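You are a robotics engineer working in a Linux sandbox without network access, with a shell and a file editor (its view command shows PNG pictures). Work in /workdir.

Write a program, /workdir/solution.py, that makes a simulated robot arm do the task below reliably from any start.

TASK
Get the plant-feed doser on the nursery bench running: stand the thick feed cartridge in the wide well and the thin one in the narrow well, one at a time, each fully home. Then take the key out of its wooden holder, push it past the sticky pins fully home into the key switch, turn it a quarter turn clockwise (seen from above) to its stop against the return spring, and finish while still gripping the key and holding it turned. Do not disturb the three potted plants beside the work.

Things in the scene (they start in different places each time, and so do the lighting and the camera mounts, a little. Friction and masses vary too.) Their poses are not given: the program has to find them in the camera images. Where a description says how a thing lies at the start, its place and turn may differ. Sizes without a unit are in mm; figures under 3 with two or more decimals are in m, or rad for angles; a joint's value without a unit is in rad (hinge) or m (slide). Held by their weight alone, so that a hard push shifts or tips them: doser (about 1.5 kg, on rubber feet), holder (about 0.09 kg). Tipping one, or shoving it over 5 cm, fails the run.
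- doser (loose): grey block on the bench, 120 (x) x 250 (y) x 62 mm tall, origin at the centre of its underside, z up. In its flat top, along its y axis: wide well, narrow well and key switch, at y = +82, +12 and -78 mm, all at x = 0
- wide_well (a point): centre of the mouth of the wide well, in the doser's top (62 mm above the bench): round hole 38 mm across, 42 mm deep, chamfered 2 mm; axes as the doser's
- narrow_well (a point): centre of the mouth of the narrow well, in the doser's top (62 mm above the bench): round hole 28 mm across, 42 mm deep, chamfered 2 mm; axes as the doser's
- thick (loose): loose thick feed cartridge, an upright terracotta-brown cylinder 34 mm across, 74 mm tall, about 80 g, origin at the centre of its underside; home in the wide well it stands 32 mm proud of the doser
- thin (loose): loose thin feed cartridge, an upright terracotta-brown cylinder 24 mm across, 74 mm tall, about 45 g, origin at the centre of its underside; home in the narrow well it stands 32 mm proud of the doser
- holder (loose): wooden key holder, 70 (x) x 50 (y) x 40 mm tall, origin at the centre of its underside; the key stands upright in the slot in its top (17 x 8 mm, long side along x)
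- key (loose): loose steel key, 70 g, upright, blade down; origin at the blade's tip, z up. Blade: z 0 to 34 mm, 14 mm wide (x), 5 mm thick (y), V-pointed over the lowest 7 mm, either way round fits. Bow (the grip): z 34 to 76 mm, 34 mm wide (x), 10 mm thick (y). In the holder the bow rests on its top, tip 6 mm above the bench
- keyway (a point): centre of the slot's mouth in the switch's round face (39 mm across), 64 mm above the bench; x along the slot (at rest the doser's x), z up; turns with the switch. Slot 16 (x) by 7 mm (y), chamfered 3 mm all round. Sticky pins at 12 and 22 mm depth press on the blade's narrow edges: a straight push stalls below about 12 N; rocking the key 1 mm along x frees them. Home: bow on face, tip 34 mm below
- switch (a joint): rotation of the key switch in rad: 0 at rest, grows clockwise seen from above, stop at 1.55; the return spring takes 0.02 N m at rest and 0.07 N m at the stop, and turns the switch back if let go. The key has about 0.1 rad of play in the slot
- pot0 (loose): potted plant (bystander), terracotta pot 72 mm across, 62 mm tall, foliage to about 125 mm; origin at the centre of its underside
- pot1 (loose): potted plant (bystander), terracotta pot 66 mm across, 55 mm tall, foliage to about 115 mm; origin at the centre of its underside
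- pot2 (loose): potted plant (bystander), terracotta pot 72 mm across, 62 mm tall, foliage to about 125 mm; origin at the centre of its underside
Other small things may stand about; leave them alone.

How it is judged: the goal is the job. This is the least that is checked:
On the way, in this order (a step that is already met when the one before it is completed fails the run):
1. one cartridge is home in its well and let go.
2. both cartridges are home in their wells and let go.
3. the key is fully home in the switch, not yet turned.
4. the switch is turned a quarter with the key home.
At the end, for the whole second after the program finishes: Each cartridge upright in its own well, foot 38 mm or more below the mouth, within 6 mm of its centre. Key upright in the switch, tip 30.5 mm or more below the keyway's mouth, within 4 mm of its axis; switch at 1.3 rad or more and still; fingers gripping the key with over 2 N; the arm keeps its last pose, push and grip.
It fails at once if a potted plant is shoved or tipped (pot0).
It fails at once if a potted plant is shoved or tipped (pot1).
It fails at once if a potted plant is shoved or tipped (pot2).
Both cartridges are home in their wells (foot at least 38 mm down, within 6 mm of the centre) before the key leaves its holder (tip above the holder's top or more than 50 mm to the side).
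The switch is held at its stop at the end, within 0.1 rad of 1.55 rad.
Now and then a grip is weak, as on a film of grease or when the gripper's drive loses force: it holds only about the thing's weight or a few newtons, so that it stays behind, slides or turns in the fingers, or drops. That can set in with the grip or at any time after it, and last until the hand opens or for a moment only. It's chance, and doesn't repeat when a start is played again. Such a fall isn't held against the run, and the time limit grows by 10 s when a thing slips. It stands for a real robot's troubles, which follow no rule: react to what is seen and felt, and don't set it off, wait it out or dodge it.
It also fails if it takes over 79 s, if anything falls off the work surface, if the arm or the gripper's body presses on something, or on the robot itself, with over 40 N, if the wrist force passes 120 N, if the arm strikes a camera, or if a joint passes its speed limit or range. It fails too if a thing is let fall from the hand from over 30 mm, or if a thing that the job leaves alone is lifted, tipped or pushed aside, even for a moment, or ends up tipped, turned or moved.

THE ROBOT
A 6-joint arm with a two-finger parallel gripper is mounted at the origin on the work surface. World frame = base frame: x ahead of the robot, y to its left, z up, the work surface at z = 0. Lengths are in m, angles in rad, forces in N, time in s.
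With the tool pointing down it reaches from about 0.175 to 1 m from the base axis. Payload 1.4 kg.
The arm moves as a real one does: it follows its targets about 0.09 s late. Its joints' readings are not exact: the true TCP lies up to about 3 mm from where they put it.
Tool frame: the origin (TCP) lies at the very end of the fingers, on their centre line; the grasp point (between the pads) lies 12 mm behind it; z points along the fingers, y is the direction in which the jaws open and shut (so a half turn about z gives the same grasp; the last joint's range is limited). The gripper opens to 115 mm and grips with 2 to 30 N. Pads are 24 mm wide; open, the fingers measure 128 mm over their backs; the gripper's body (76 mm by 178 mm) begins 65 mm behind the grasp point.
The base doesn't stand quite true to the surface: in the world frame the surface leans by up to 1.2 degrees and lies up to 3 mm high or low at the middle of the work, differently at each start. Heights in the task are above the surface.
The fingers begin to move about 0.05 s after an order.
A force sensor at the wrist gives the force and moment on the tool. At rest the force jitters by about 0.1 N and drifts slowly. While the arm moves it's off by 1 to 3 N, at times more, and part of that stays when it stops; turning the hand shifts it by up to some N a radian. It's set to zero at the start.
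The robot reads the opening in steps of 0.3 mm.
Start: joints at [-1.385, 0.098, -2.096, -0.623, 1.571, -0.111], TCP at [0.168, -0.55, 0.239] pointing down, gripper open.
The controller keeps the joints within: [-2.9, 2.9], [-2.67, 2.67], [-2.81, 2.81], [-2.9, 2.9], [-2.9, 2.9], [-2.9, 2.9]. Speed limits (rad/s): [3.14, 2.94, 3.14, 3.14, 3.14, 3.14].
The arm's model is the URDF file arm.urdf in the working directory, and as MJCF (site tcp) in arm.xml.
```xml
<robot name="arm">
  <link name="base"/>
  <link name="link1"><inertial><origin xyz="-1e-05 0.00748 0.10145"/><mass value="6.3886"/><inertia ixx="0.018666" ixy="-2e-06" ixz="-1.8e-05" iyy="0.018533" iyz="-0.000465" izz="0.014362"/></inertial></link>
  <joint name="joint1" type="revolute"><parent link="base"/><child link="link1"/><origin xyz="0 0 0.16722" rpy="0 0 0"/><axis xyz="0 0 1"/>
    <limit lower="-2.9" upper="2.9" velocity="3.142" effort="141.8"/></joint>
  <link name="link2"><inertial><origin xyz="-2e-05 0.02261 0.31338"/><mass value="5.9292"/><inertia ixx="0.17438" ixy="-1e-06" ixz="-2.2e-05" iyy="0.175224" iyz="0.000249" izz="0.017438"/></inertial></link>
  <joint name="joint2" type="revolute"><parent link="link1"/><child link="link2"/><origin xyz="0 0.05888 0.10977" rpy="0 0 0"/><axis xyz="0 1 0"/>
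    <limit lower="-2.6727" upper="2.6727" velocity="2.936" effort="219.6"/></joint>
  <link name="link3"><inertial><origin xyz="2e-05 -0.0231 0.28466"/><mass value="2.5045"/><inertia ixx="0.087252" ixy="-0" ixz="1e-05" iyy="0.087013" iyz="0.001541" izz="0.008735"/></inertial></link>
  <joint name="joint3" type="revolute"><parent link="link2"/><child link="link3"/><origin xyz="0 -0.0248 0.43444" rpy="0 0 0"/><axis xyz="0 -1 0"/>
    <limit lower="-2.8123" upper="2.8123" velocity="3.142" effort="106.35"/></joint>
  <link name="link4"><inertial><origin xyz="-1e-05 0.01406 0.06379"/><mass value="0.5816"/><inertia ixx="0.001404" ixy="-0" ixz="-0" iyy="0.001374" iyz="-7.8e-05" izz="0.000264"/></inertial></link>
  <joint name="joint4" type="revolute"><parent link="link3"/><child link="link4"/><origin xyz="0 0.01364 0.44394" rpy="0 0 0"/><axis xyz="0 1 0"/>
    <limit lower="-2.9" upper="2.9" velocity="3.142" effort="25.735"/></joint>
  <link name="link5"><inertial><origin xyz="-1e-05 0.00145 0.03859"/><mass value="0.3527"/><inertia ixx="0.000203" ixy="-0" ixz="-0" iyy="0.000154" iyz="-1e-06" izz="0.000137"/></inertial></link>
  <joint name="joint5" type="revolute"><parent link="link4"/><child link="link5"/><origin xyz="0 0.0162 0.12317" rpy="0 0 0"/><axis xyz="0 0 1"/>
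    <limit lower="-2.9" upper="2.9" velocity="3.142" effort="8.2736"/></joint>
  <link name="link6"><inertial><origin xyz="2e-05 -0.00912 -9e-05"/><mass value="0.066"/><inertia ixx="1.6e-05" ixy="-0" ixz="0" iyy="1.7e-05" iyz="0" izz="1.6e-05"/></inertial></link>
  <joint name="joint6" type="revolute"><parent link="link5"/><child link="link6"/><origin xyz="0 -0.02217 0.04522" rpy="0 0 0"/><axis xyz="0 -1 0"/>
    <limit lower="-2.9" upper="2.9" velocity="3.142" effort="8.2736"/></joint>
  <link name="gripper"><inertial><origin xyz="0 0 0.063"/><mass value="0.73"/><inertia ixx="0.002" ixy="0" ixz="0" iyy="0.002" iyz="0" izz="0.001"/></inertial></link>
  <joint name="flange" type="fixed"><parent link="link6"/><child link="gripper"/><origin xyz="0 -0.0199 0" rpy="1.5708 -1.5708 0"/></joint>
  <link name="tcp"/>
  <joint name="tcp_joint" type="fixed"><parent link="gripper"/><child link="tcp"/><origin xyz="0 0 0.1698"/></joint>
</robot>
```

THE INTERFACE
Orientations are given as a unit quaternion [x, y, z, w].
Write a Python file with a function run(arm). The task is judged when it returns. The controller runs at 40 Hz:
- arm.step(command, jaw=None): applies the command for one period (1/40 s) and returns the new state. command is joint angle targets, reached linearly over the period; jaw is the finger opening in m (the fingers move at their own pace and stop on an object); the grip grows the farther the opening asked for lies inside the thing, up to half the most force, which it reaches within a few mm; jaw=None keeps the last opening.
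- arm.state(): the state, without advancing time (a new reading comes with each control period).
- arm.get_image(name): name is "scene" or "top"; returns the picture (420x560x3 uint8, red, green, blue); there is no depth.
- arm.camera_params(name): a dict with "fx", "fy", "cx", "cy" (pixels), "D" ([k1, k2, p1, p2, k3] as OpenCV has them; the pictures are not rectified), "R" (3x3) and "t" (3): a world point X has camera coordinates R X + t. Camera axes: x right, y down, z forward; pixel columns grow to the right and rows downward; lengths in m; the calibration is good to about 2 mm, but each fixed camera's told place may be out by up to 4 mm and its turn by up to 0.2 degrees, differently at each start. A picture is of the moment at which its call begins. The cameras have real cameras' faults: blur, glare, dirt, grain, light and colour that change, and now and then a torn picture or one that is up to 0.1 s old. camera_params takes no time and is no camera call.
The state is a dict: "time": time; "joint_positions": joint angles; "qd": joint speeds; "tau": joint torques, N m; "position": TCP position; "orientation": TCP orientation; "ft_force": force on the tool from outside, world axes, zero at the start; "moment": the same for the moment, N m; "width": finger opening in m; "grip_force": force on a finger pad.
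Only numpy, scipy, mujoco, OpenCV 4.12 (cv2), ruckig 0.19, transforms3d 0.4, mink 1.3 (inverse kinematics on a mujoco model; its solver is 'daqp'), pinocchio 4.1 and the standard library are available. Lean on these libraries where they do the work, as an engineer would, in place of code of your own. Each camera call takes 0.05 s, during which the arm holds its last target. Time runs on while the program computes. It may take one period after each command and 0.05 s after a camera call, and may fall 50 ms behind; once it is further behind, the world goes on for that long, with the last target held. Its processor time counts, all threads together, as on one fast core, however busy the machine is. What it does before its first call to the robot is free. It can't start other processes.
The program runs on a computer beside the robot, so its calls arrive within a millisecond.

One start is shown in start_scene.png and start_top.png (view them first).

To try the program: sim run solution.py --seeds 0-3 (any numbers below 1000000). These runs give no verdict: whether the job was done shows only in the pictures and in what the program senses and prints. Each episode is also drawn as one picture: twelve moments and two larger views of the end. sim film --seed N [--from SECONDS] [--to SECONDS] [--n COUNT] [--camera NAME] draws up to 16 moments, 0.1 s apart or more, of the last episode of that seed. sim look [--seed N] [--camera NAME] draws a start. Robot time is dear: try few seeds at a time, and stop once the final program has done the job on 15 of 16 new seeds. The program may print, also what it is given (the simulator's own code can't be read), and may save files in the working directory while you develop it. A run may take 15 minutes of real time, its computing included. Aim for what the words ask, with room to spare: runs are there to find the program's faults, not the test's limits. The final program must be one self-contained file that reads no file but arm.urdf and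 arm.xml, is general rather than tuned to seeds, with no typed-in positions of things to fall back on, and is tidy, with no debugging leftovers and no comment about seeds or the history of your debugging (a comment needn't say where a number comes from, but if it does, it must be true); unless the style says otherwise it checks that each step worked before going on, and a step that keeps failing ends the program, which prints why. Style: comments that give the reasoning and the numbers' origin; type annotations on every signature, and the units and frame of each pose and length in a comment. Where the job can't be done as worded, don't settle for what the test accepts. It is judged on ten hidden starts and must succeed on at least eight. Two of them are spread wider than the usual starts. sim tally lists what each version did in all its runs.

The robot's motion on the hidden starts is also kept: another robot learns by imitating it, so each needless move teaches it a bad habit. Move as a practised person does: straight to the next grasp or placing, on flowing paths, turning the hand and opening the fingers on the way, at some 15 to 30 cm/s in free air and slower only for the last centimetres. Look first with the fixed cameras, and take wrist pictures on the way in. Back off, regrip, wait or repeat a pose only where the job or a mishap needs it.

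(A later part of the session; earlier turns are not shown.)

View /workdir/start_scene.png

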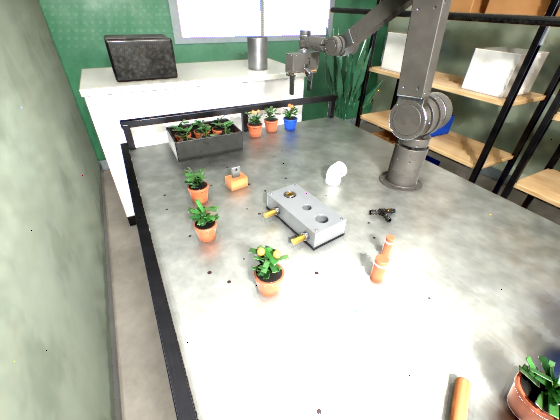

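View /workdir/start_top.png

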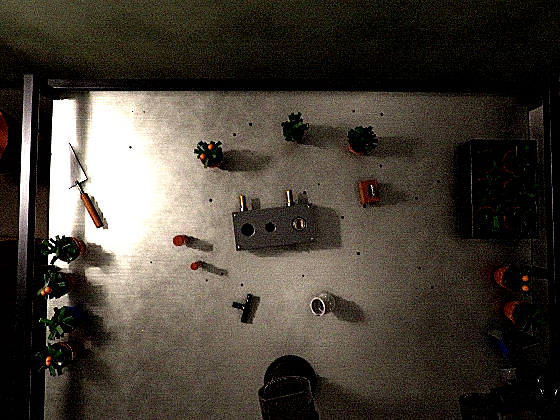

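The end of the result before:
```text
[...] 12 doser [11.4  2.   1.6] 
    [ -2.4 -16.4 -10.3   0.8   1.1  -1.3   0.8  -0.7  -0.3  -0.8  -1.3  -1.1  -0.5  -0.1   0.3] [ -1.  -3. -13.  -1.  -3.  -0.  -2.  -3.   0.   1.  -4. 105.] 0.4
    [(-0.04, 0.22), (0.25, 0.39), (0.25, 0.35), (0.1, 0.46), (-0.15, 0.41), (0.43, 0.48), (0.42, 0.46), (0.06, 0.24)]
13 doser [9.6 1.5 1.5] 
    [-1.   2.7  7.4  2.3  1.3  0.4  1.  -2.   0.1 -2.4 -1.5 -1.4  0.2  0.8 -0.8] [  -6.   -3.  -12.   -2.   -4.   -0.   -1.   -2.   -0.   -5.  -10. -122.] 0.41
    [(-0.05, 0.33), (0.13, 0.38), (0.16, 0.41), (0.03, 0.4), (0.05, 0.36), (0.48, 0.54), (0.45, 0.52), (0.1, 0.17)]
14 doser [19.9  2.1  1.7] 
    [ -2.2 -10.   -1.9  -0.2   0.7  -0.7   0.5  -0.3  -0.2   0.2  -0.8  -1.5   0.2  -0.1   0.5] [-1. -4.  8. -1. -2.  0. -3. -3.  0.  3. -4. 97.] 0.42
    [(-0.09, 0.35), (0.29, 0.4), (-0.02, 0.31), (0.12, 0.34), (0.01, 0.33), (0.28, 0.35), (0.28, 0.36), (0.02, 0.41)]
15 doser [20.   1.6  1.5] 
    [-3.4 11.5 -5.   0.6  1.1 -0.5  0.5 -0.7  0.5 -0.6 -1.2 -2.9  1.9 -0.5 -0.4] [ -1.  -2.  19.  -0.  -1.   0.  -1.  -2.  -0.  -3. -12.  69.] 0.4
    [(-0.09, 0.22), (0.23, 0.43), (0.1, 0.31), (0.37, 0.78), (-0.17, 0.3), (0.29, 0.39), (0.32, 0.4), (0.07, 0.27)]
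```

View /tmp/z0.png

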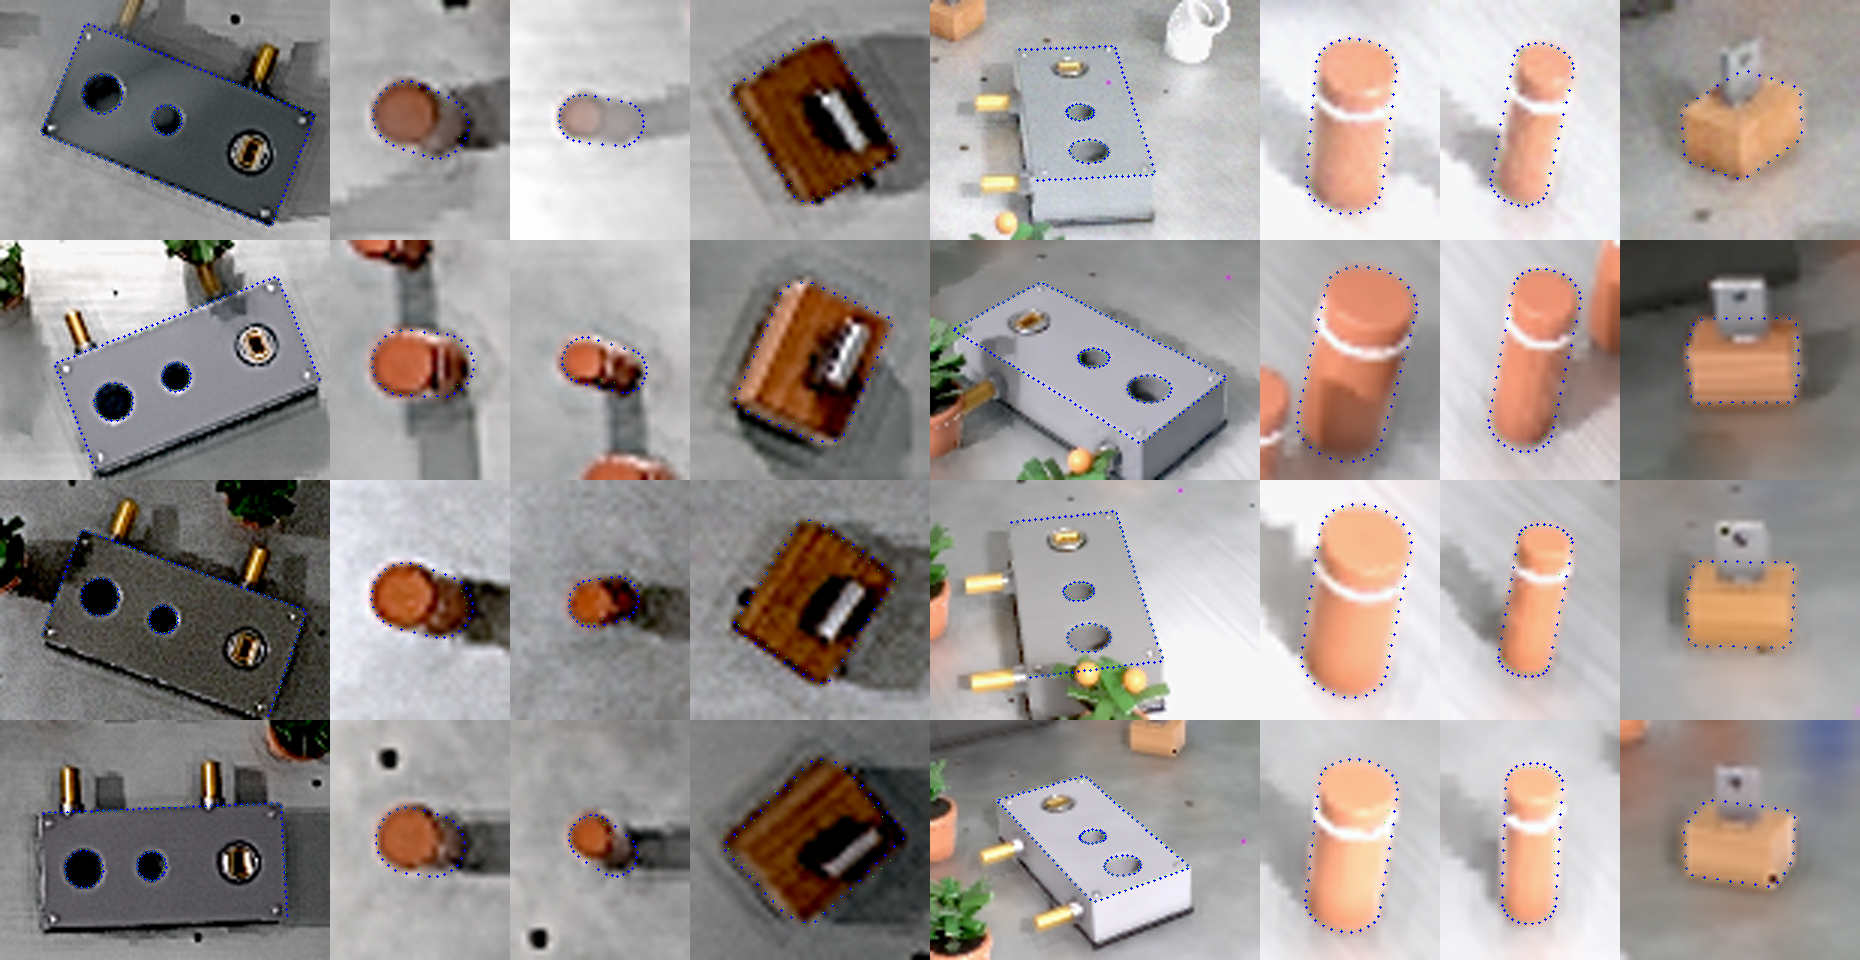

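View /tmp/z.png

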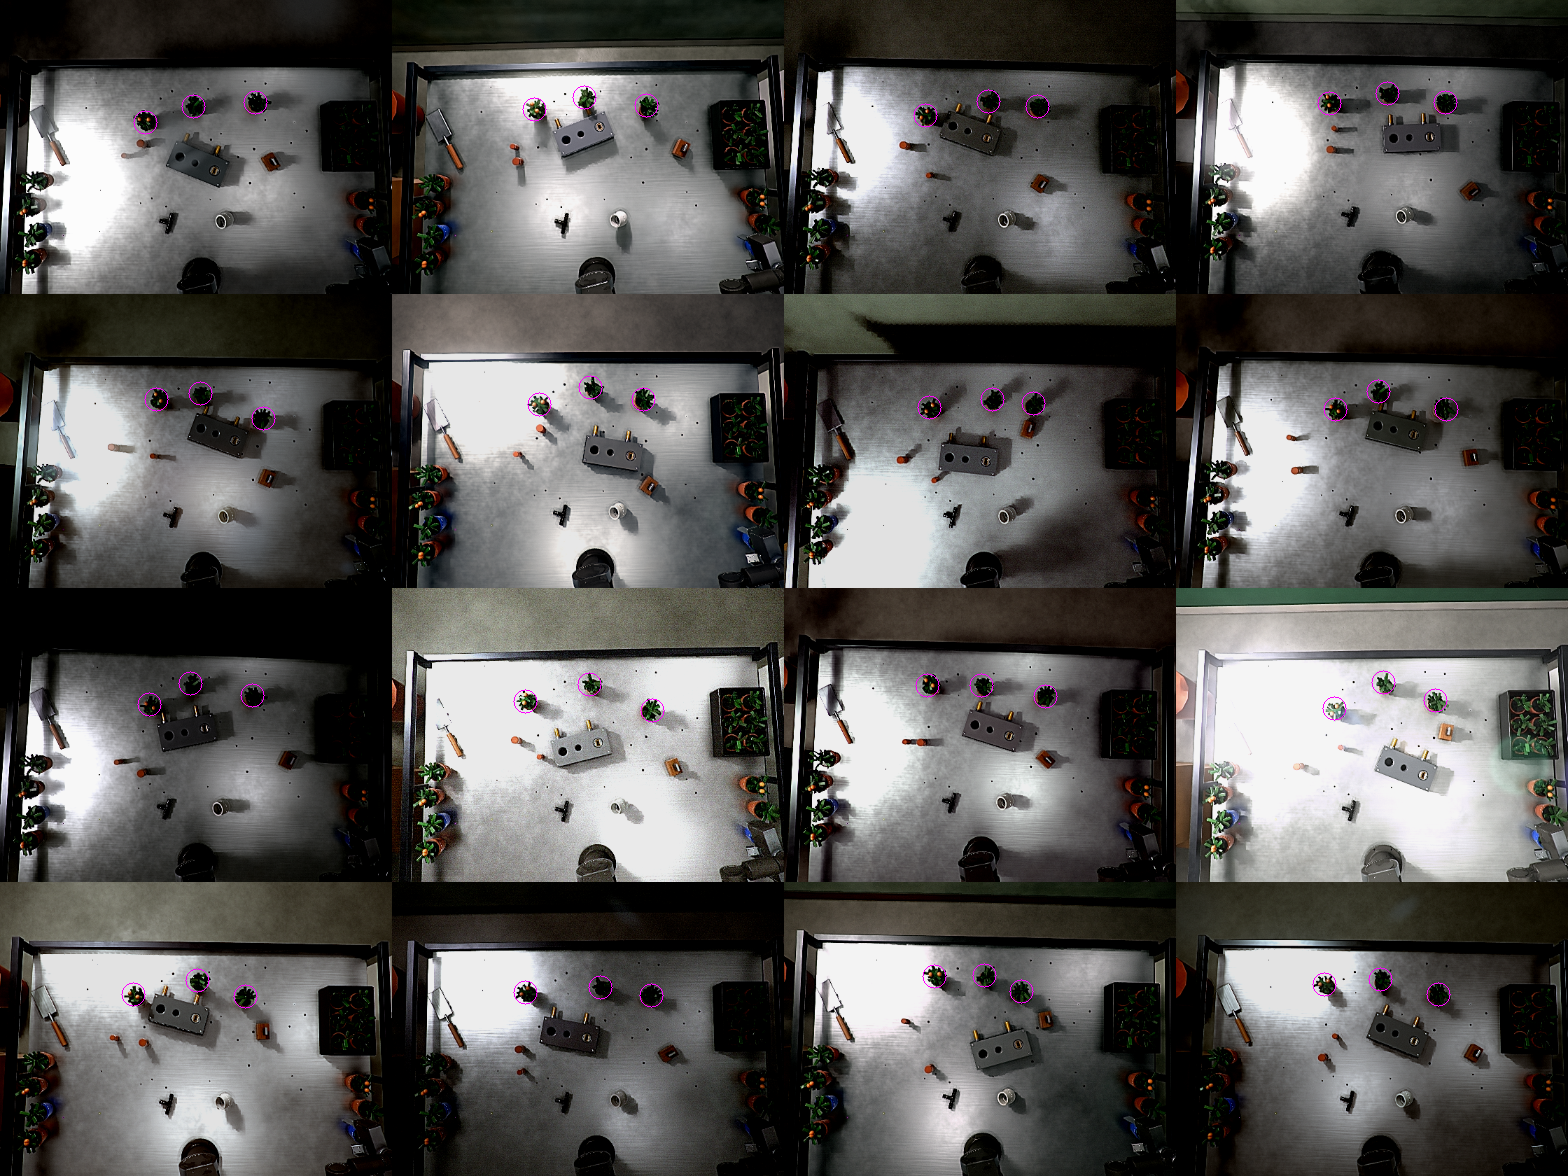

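```bash
cd /workdir; cat > dev/mot.py <<'E'
import mink, mujoco, ruckig
from scipy.interpolate import BPoly
DT = 1 / 40
UP = np.array([0, 0, 1.0, 0, 0])

class Hand:
    def __init__(self, arm):
        self.arm = arm
        model = mujoco.MjModel.from_xml_path("arm.xml")
        self.ik = mink.Configuration(model)
        self.task = mink.FrameTask("tcp", "site", position_cost=1.0, orientation_cost=0.3)
        self.limits = [mink.ConfigurationLimit(model)]

    def start(self, R, t):
        self.R, self.t = R, t
        self.read(self.arm.state())
        self.ik.update(self.state["joint_positions"])
        self.target = self.pose.copy()
        self.jaw = self.state["width"]

    def read(self, state):
        self.state = state
        tool = self.R.T @ Rotation.from_quat(state["orientation"]).as_matrix() @ np.diag([1, -1, -1])
        yaw, pitch, _ = Rotation.from_matrix(tool).as_euler("ZYX")
        self.pose = np.r_[self.R.T @ (state["position"] - self.t), yaw, pitch]
        self.force = self.R.T @ state["ft_force"]
        self.moment = self.R.T @ state["moment"]

    def step(self, target):
        self.target = np.array(target, float)
        tool = self.R @ Rotation.from_euler("ZY", target[3:]).as_matrix() @ np.diag([1, -1, -1])
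        self.task.set_target(mink.SE3.from_rotation_and_translation(mink.SO3.from_matrix(tool), self.R @ target[:3] + self.t))
        for _ in range(2):
            self.ik.integrate_inplace(mink.solve_ik(self.ik, [self.task], DT, "daqp", damping=1e-8, limits=self.limits), DT)
        self.read(self.arm.step(self.ik.q, self.jaw))
        LOG.append(np.r_[self.state['time'], self.target, self.pose, self.force, self.moment, self.state['width'], self.state['grip_force'], self.jaw])

def timed(path, v_end, stop=True, v=0.28):
    d = np.diff(path, axis=0)
    ds = np.sqrt((d[:, :3] ** 2).sum(1) + (d[:, 3:] ** 2).sum(1) * 0.2 ** 2)
    path, d, ds = path[np.r_[True, ds > 1e-7]], d[ds > 1e-7], ds[ds > 1e-7]
    s = np.cumsum(ds) - ds / 2
    bend = np.linalg.norm(np.gradient(d[:, :3] / ds[:, None], s, axis=0), axis=1)
    cap = np.minimum(v, np.sqrt(1.2 / (bend + 1e-6)))
    cap[-1] = v_end
    speed = np.sqrt((cap ** 2 + 2 * 0.6 * np.abs(s[:, None] - s)).min(1))
    clock = np.r_[0, np.cumsum(ds / speed)]
    inp = ruckig.InputParameter(1)
    inp.current_position, inp.target_position = [0.0], [clock[-1]]
    inp.target_velocity = [0.0 if stop else 1.0]
    inp.max_velocity, inp.max_acceleration, inp.max_jerk = [1.0], [4.0], [40.0]
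    law = ruckig.Trajectory(1)
    ruckig.Ruckig(1).calculate(inp, law)
    ticks = [law.at_time(t)[0][0] for t in np.linspace(0, law.duration, int(np.ceil(law.duration / DT)) + 1)[1:]]
    return np.array([np.interp(ticks, clock, col) for col in path.T]).T

def arch(a, b, lead0, lead1, h0, h1):
    p, q = a + lead0 * UP, b + lead1 * UP
    curve = BPoly(np.array([p, p + h0 * UP, q + h1 * UP, q])[:, None], [0, 1])(np.linspace(0, 1, 100))
    return np.vstack([np.linspace(a, p, 10), curve, np.linspace(q, b, 10)])
LOG=[]
E
cat > dev/probe_main.py <<'E'
import pickle
def run(arm):
    h = Hand(arm)
    fr = {n: [] for n in ('top','scene')}
    for i in range(5):
        for n in fr: fr[n].append(arm.get_image(n))
    top, scene = [View(arm.camera_params(n), fr[n]) for n in fr]
    P = {'doser': find_doser(top), **find_parts(top, scene)}
    x, _ = refine([top, scene], P)
    h.start(*bench_frame(x[:3], np.r_[P['doser'][:2], 0]))
    P = dict(zip(P, x[15:].reshape(-1, 3)))
    print(h.state['time'], P)
    D = P['doser']
    def go(path, v_end, stop=True):
        for p in timed(path, v_end, stop): h.step(p)
    def wait(n):
        for _ in range(n): h.step(h.target)
    def mark(s): print(s, round(h.state['time'],2), np.round(h.pose*1e3,1), np.round((h.target-h.pose)*1e3,1), np.round(h.force,1))
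    def down(v, fmax, zmin, rock=0):
        f0 = h.force.copy(); k=0; base=h.target.copy()
        while h.force[2]-f0[2] < fmax and h.target[2] > zmin:
            h.step(h.target - UP*v*DT)
        mark('down')
    try:
        for name in ('thick','thin'):
            h.jaw = 2*RADIUS[name]+0.026
            go(arch(h.target, np.r_[P[name][:2], 0.052, D[2], 0], 0.03 if name=='thin' else 0, 0.03, 0.04, 0.06), 0.06)
            wait(12); mark('at '+name)
            h.jaw = 2*RADIUS[name]-0.01; wait(25); mark('gripped')
            w = place([0, WELL_Y[name], 0.062+0.052+0.012], D)
            go(arch(h.target, np.r_[w, D[2], 0], 0.06, 0.01, 0.13, 0.06), 0.03, False)
            down(0.02, 6, 0.06); wait(15); mark('held')
            h.jaw = 2*RADIUS[name]+0.016; wait(15)
        H = P['holder']
        h.jaw = 0.04
        go(arch(h.target, np.r_[H[:2], 0.054, H[2], 0], 0.035, 0.035, 0.04, 0.06), 0.06)
        wait(12); h.jaw=0.0; wait(25); mark('key')
        w = place([0, SWITCH_Y, 0.064+0.048+0.012], D)
        go(arch(h.target, np.r_[w, D[2], 0], 0.045, 0.01, 0.1, 0.04), 0.03, False)
        down(0.012, 20, 0.07); wait(20); mark('held')
        if h.pose[2] < 0.086:
            m0=h.moment[2]
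            while h.target[3] > D[2]-1.85 and h.moment[2]-m0<0.25:
                h.step(h.target-[0,0,0,0.5*DT,0])
            mark('turned'); wait(20)
    finally:
        np.save('/workdir/data/log.npy', np.array(LOG))
E
cat dev/vis.py dev/mot.py dev/probe_main.py > dev/probe.py; sim run dev/probe.py --seeds 3
cat > dev/plot.py <<'E'
import numpy as np,cv2,sys
L=np.load(sys.argv[1]); t0,t1=(float(sys.argv[2]),float(sys.argv[3])) if len(sys.argv)>2 else (0,99)
L=L[(L[:,0]>=t0)&(L[:,0]<=t1)]; t=L[:,0]
P=[('z mm',L[:,[3,8]]*1e3),('xy-xy0 cmd,act',(L[:,[1,2,6,7]]-L[-1,[1,2,1,2]])*1e3),('err xyz mm',(L[:,1:4]-L[:,6:9])*1e3),('F',L[:,11:14]),('M',L[:,14:17]),('yaw',L[:,[4,9]]),('w,grip',np.c_[L[:,17]*1e3,L[:,18]])]
W,H=1500,170; im=np.full((H*len(P)+20,W,3),255,np.uint8); C=[(0,0,220),(0,150,0),(220,0,0),(0,160,200)]
X=60+(t-t[0])/(t[-1]-t[0])*(W-70)
for i,(n,Y) in enumerate(P):
    lo,hi=Y.min(),Y.max()+1e-6
    for v in np.linspace(lo,hi,5):
        y=int(i*H+H-12-(v-lo)/(hi-lo)*(H-24)); cv2.line(im,(60,y),(W,y),(225,)*3); cv2.putText(im,f'{v:.2f}',(0,y+4),0,.4,(0,0,0))
    for k in range(Y.shape[1]): cv2.polylines(im,[np.c_[X,i*H+H-12-(Y[:,k]-lo)/(hi-lo)*(H-24)].astype(np.int32)],False,C[k],1,cv2.LINE_AA)
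    cv2.putText(im,n,(70,i*H+25),0,.5,(0,0,0))
for v in np.arange(np.ceil(t[0]),t[-1],1):
    x=int(np.interp(v,t,X)); cv2.line(im,(x,0),(x,H*len(P)),(210,)*3); cv2.putText(im,str(int(v)),(x-5,H*len(P)+14),0,.4,(0,0,0))
cv2.imwrite('/tmp/p.png',im)
E
python dev/plot.py data/log.npy
```

View /tmp/p.png

```text
seed 3: ran (31.37 s, 0.49 s of it while the program computed)
  peaks (forces smoothed over 0.04 s; joint_speed as a share of its limit): {'wrist_N': 29.02, 'joint_speed': 0.24}
  printed:
    doser [21.2  1.4  1.4] [array([0.91, 0.74, 0.58, 0.55], dtype=float32), array([0.89, 0.89, 0.6 , 0.55], dtype=float32), array([0.82, 0.62, 0.6 , 0.49], dtype=float32)]
    0.9917 {'doser': array([ 0.60494845, -0.12659235,  0.06559341]), 'thick': array([ 5.41421660e-01,  2.34404559e-01, -3.10445897e-08]), 'thin': array([6.35841932e-01, 2.20089668e-01, 1.39162095e-08]), 'holder': array([ 0.37014295, -0.40104108, -0.79904172])}
    at thick 5.52 [541.5 234.5  52.7  65.7  -0.9] [-0.1 -0.1 -0.7 -0.1  0.9] [-0.4  0.2 -0.2]
    gripped 6.14 [542.1 234.5  52.7  65.6  -2.1] [-0.6 -0.1 -0.7  0.   2.1] [-1.4 -0.7  3.7]
    down 8.77 [599.8 -44.7 113.3  65.8  -0.6] [-0.2 -0.1 -1.8 -0.2  0.6] [-2.7  0.3  5.3]
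    held 9.14 [601.1 -44.9 113.2  65.8  -5.7] [-1.5  0.1 -1.7 -0.2  5.7] [-2.6 -0.   8.8]
    at thin 11.84 [636.  220.2  52.6  65.6  -0.7] [-0.1 -0.1 -0.6 -0.   0.7] [-0.6  0.1 -0.3]
    gripped 12.47 [636.2 220.1  52.6  65.6  -1.4] [-0.3 -0.  -0.6  0.   1.4] [-1.  -0.5  2.1]
    down 15.29 [ 604.7 -114.6  112.6   65.9   -1.9] [-0.6 -0.1 -2.1 -0.3  1.9] [-2.7  0.5  8.5]
    held 15.67 [ 606.1 -115.   112.6   65.9   -6.6] [-1.9  0.4 -2.1 -0.3  6.6] [-1.8 -0.2  9.4]
    key 19.57 [ 370.6 -401.6   54.7 -799.    -2.4] [-0.5  0.6 -0.7 -0.1  2.4] [-1.   1.1  4.8]
    down 25.47 [ 611.5 -204.6   80.4   65.9   -4.6] [-1.4  0.2 -2.9 -0.3  4.6] [-6.   3.4 19.2]
    held 25.97 [ 611.8 -204.8   80.3   65.9   -6. ] [-1.8  0.3 -2.8 -0.4  6. ] [-7.7  4.2 22.1]
    turned 29.57 [  610.6  -207.8    80.1 -1696.3   -10.1] [ -0.5   3.3  -2.6 -38.2  10.1] [-16.1  -4.7  24.2]
seed 3 drawn, picture: /workdir/pics/film_17_3.png
1 run
```

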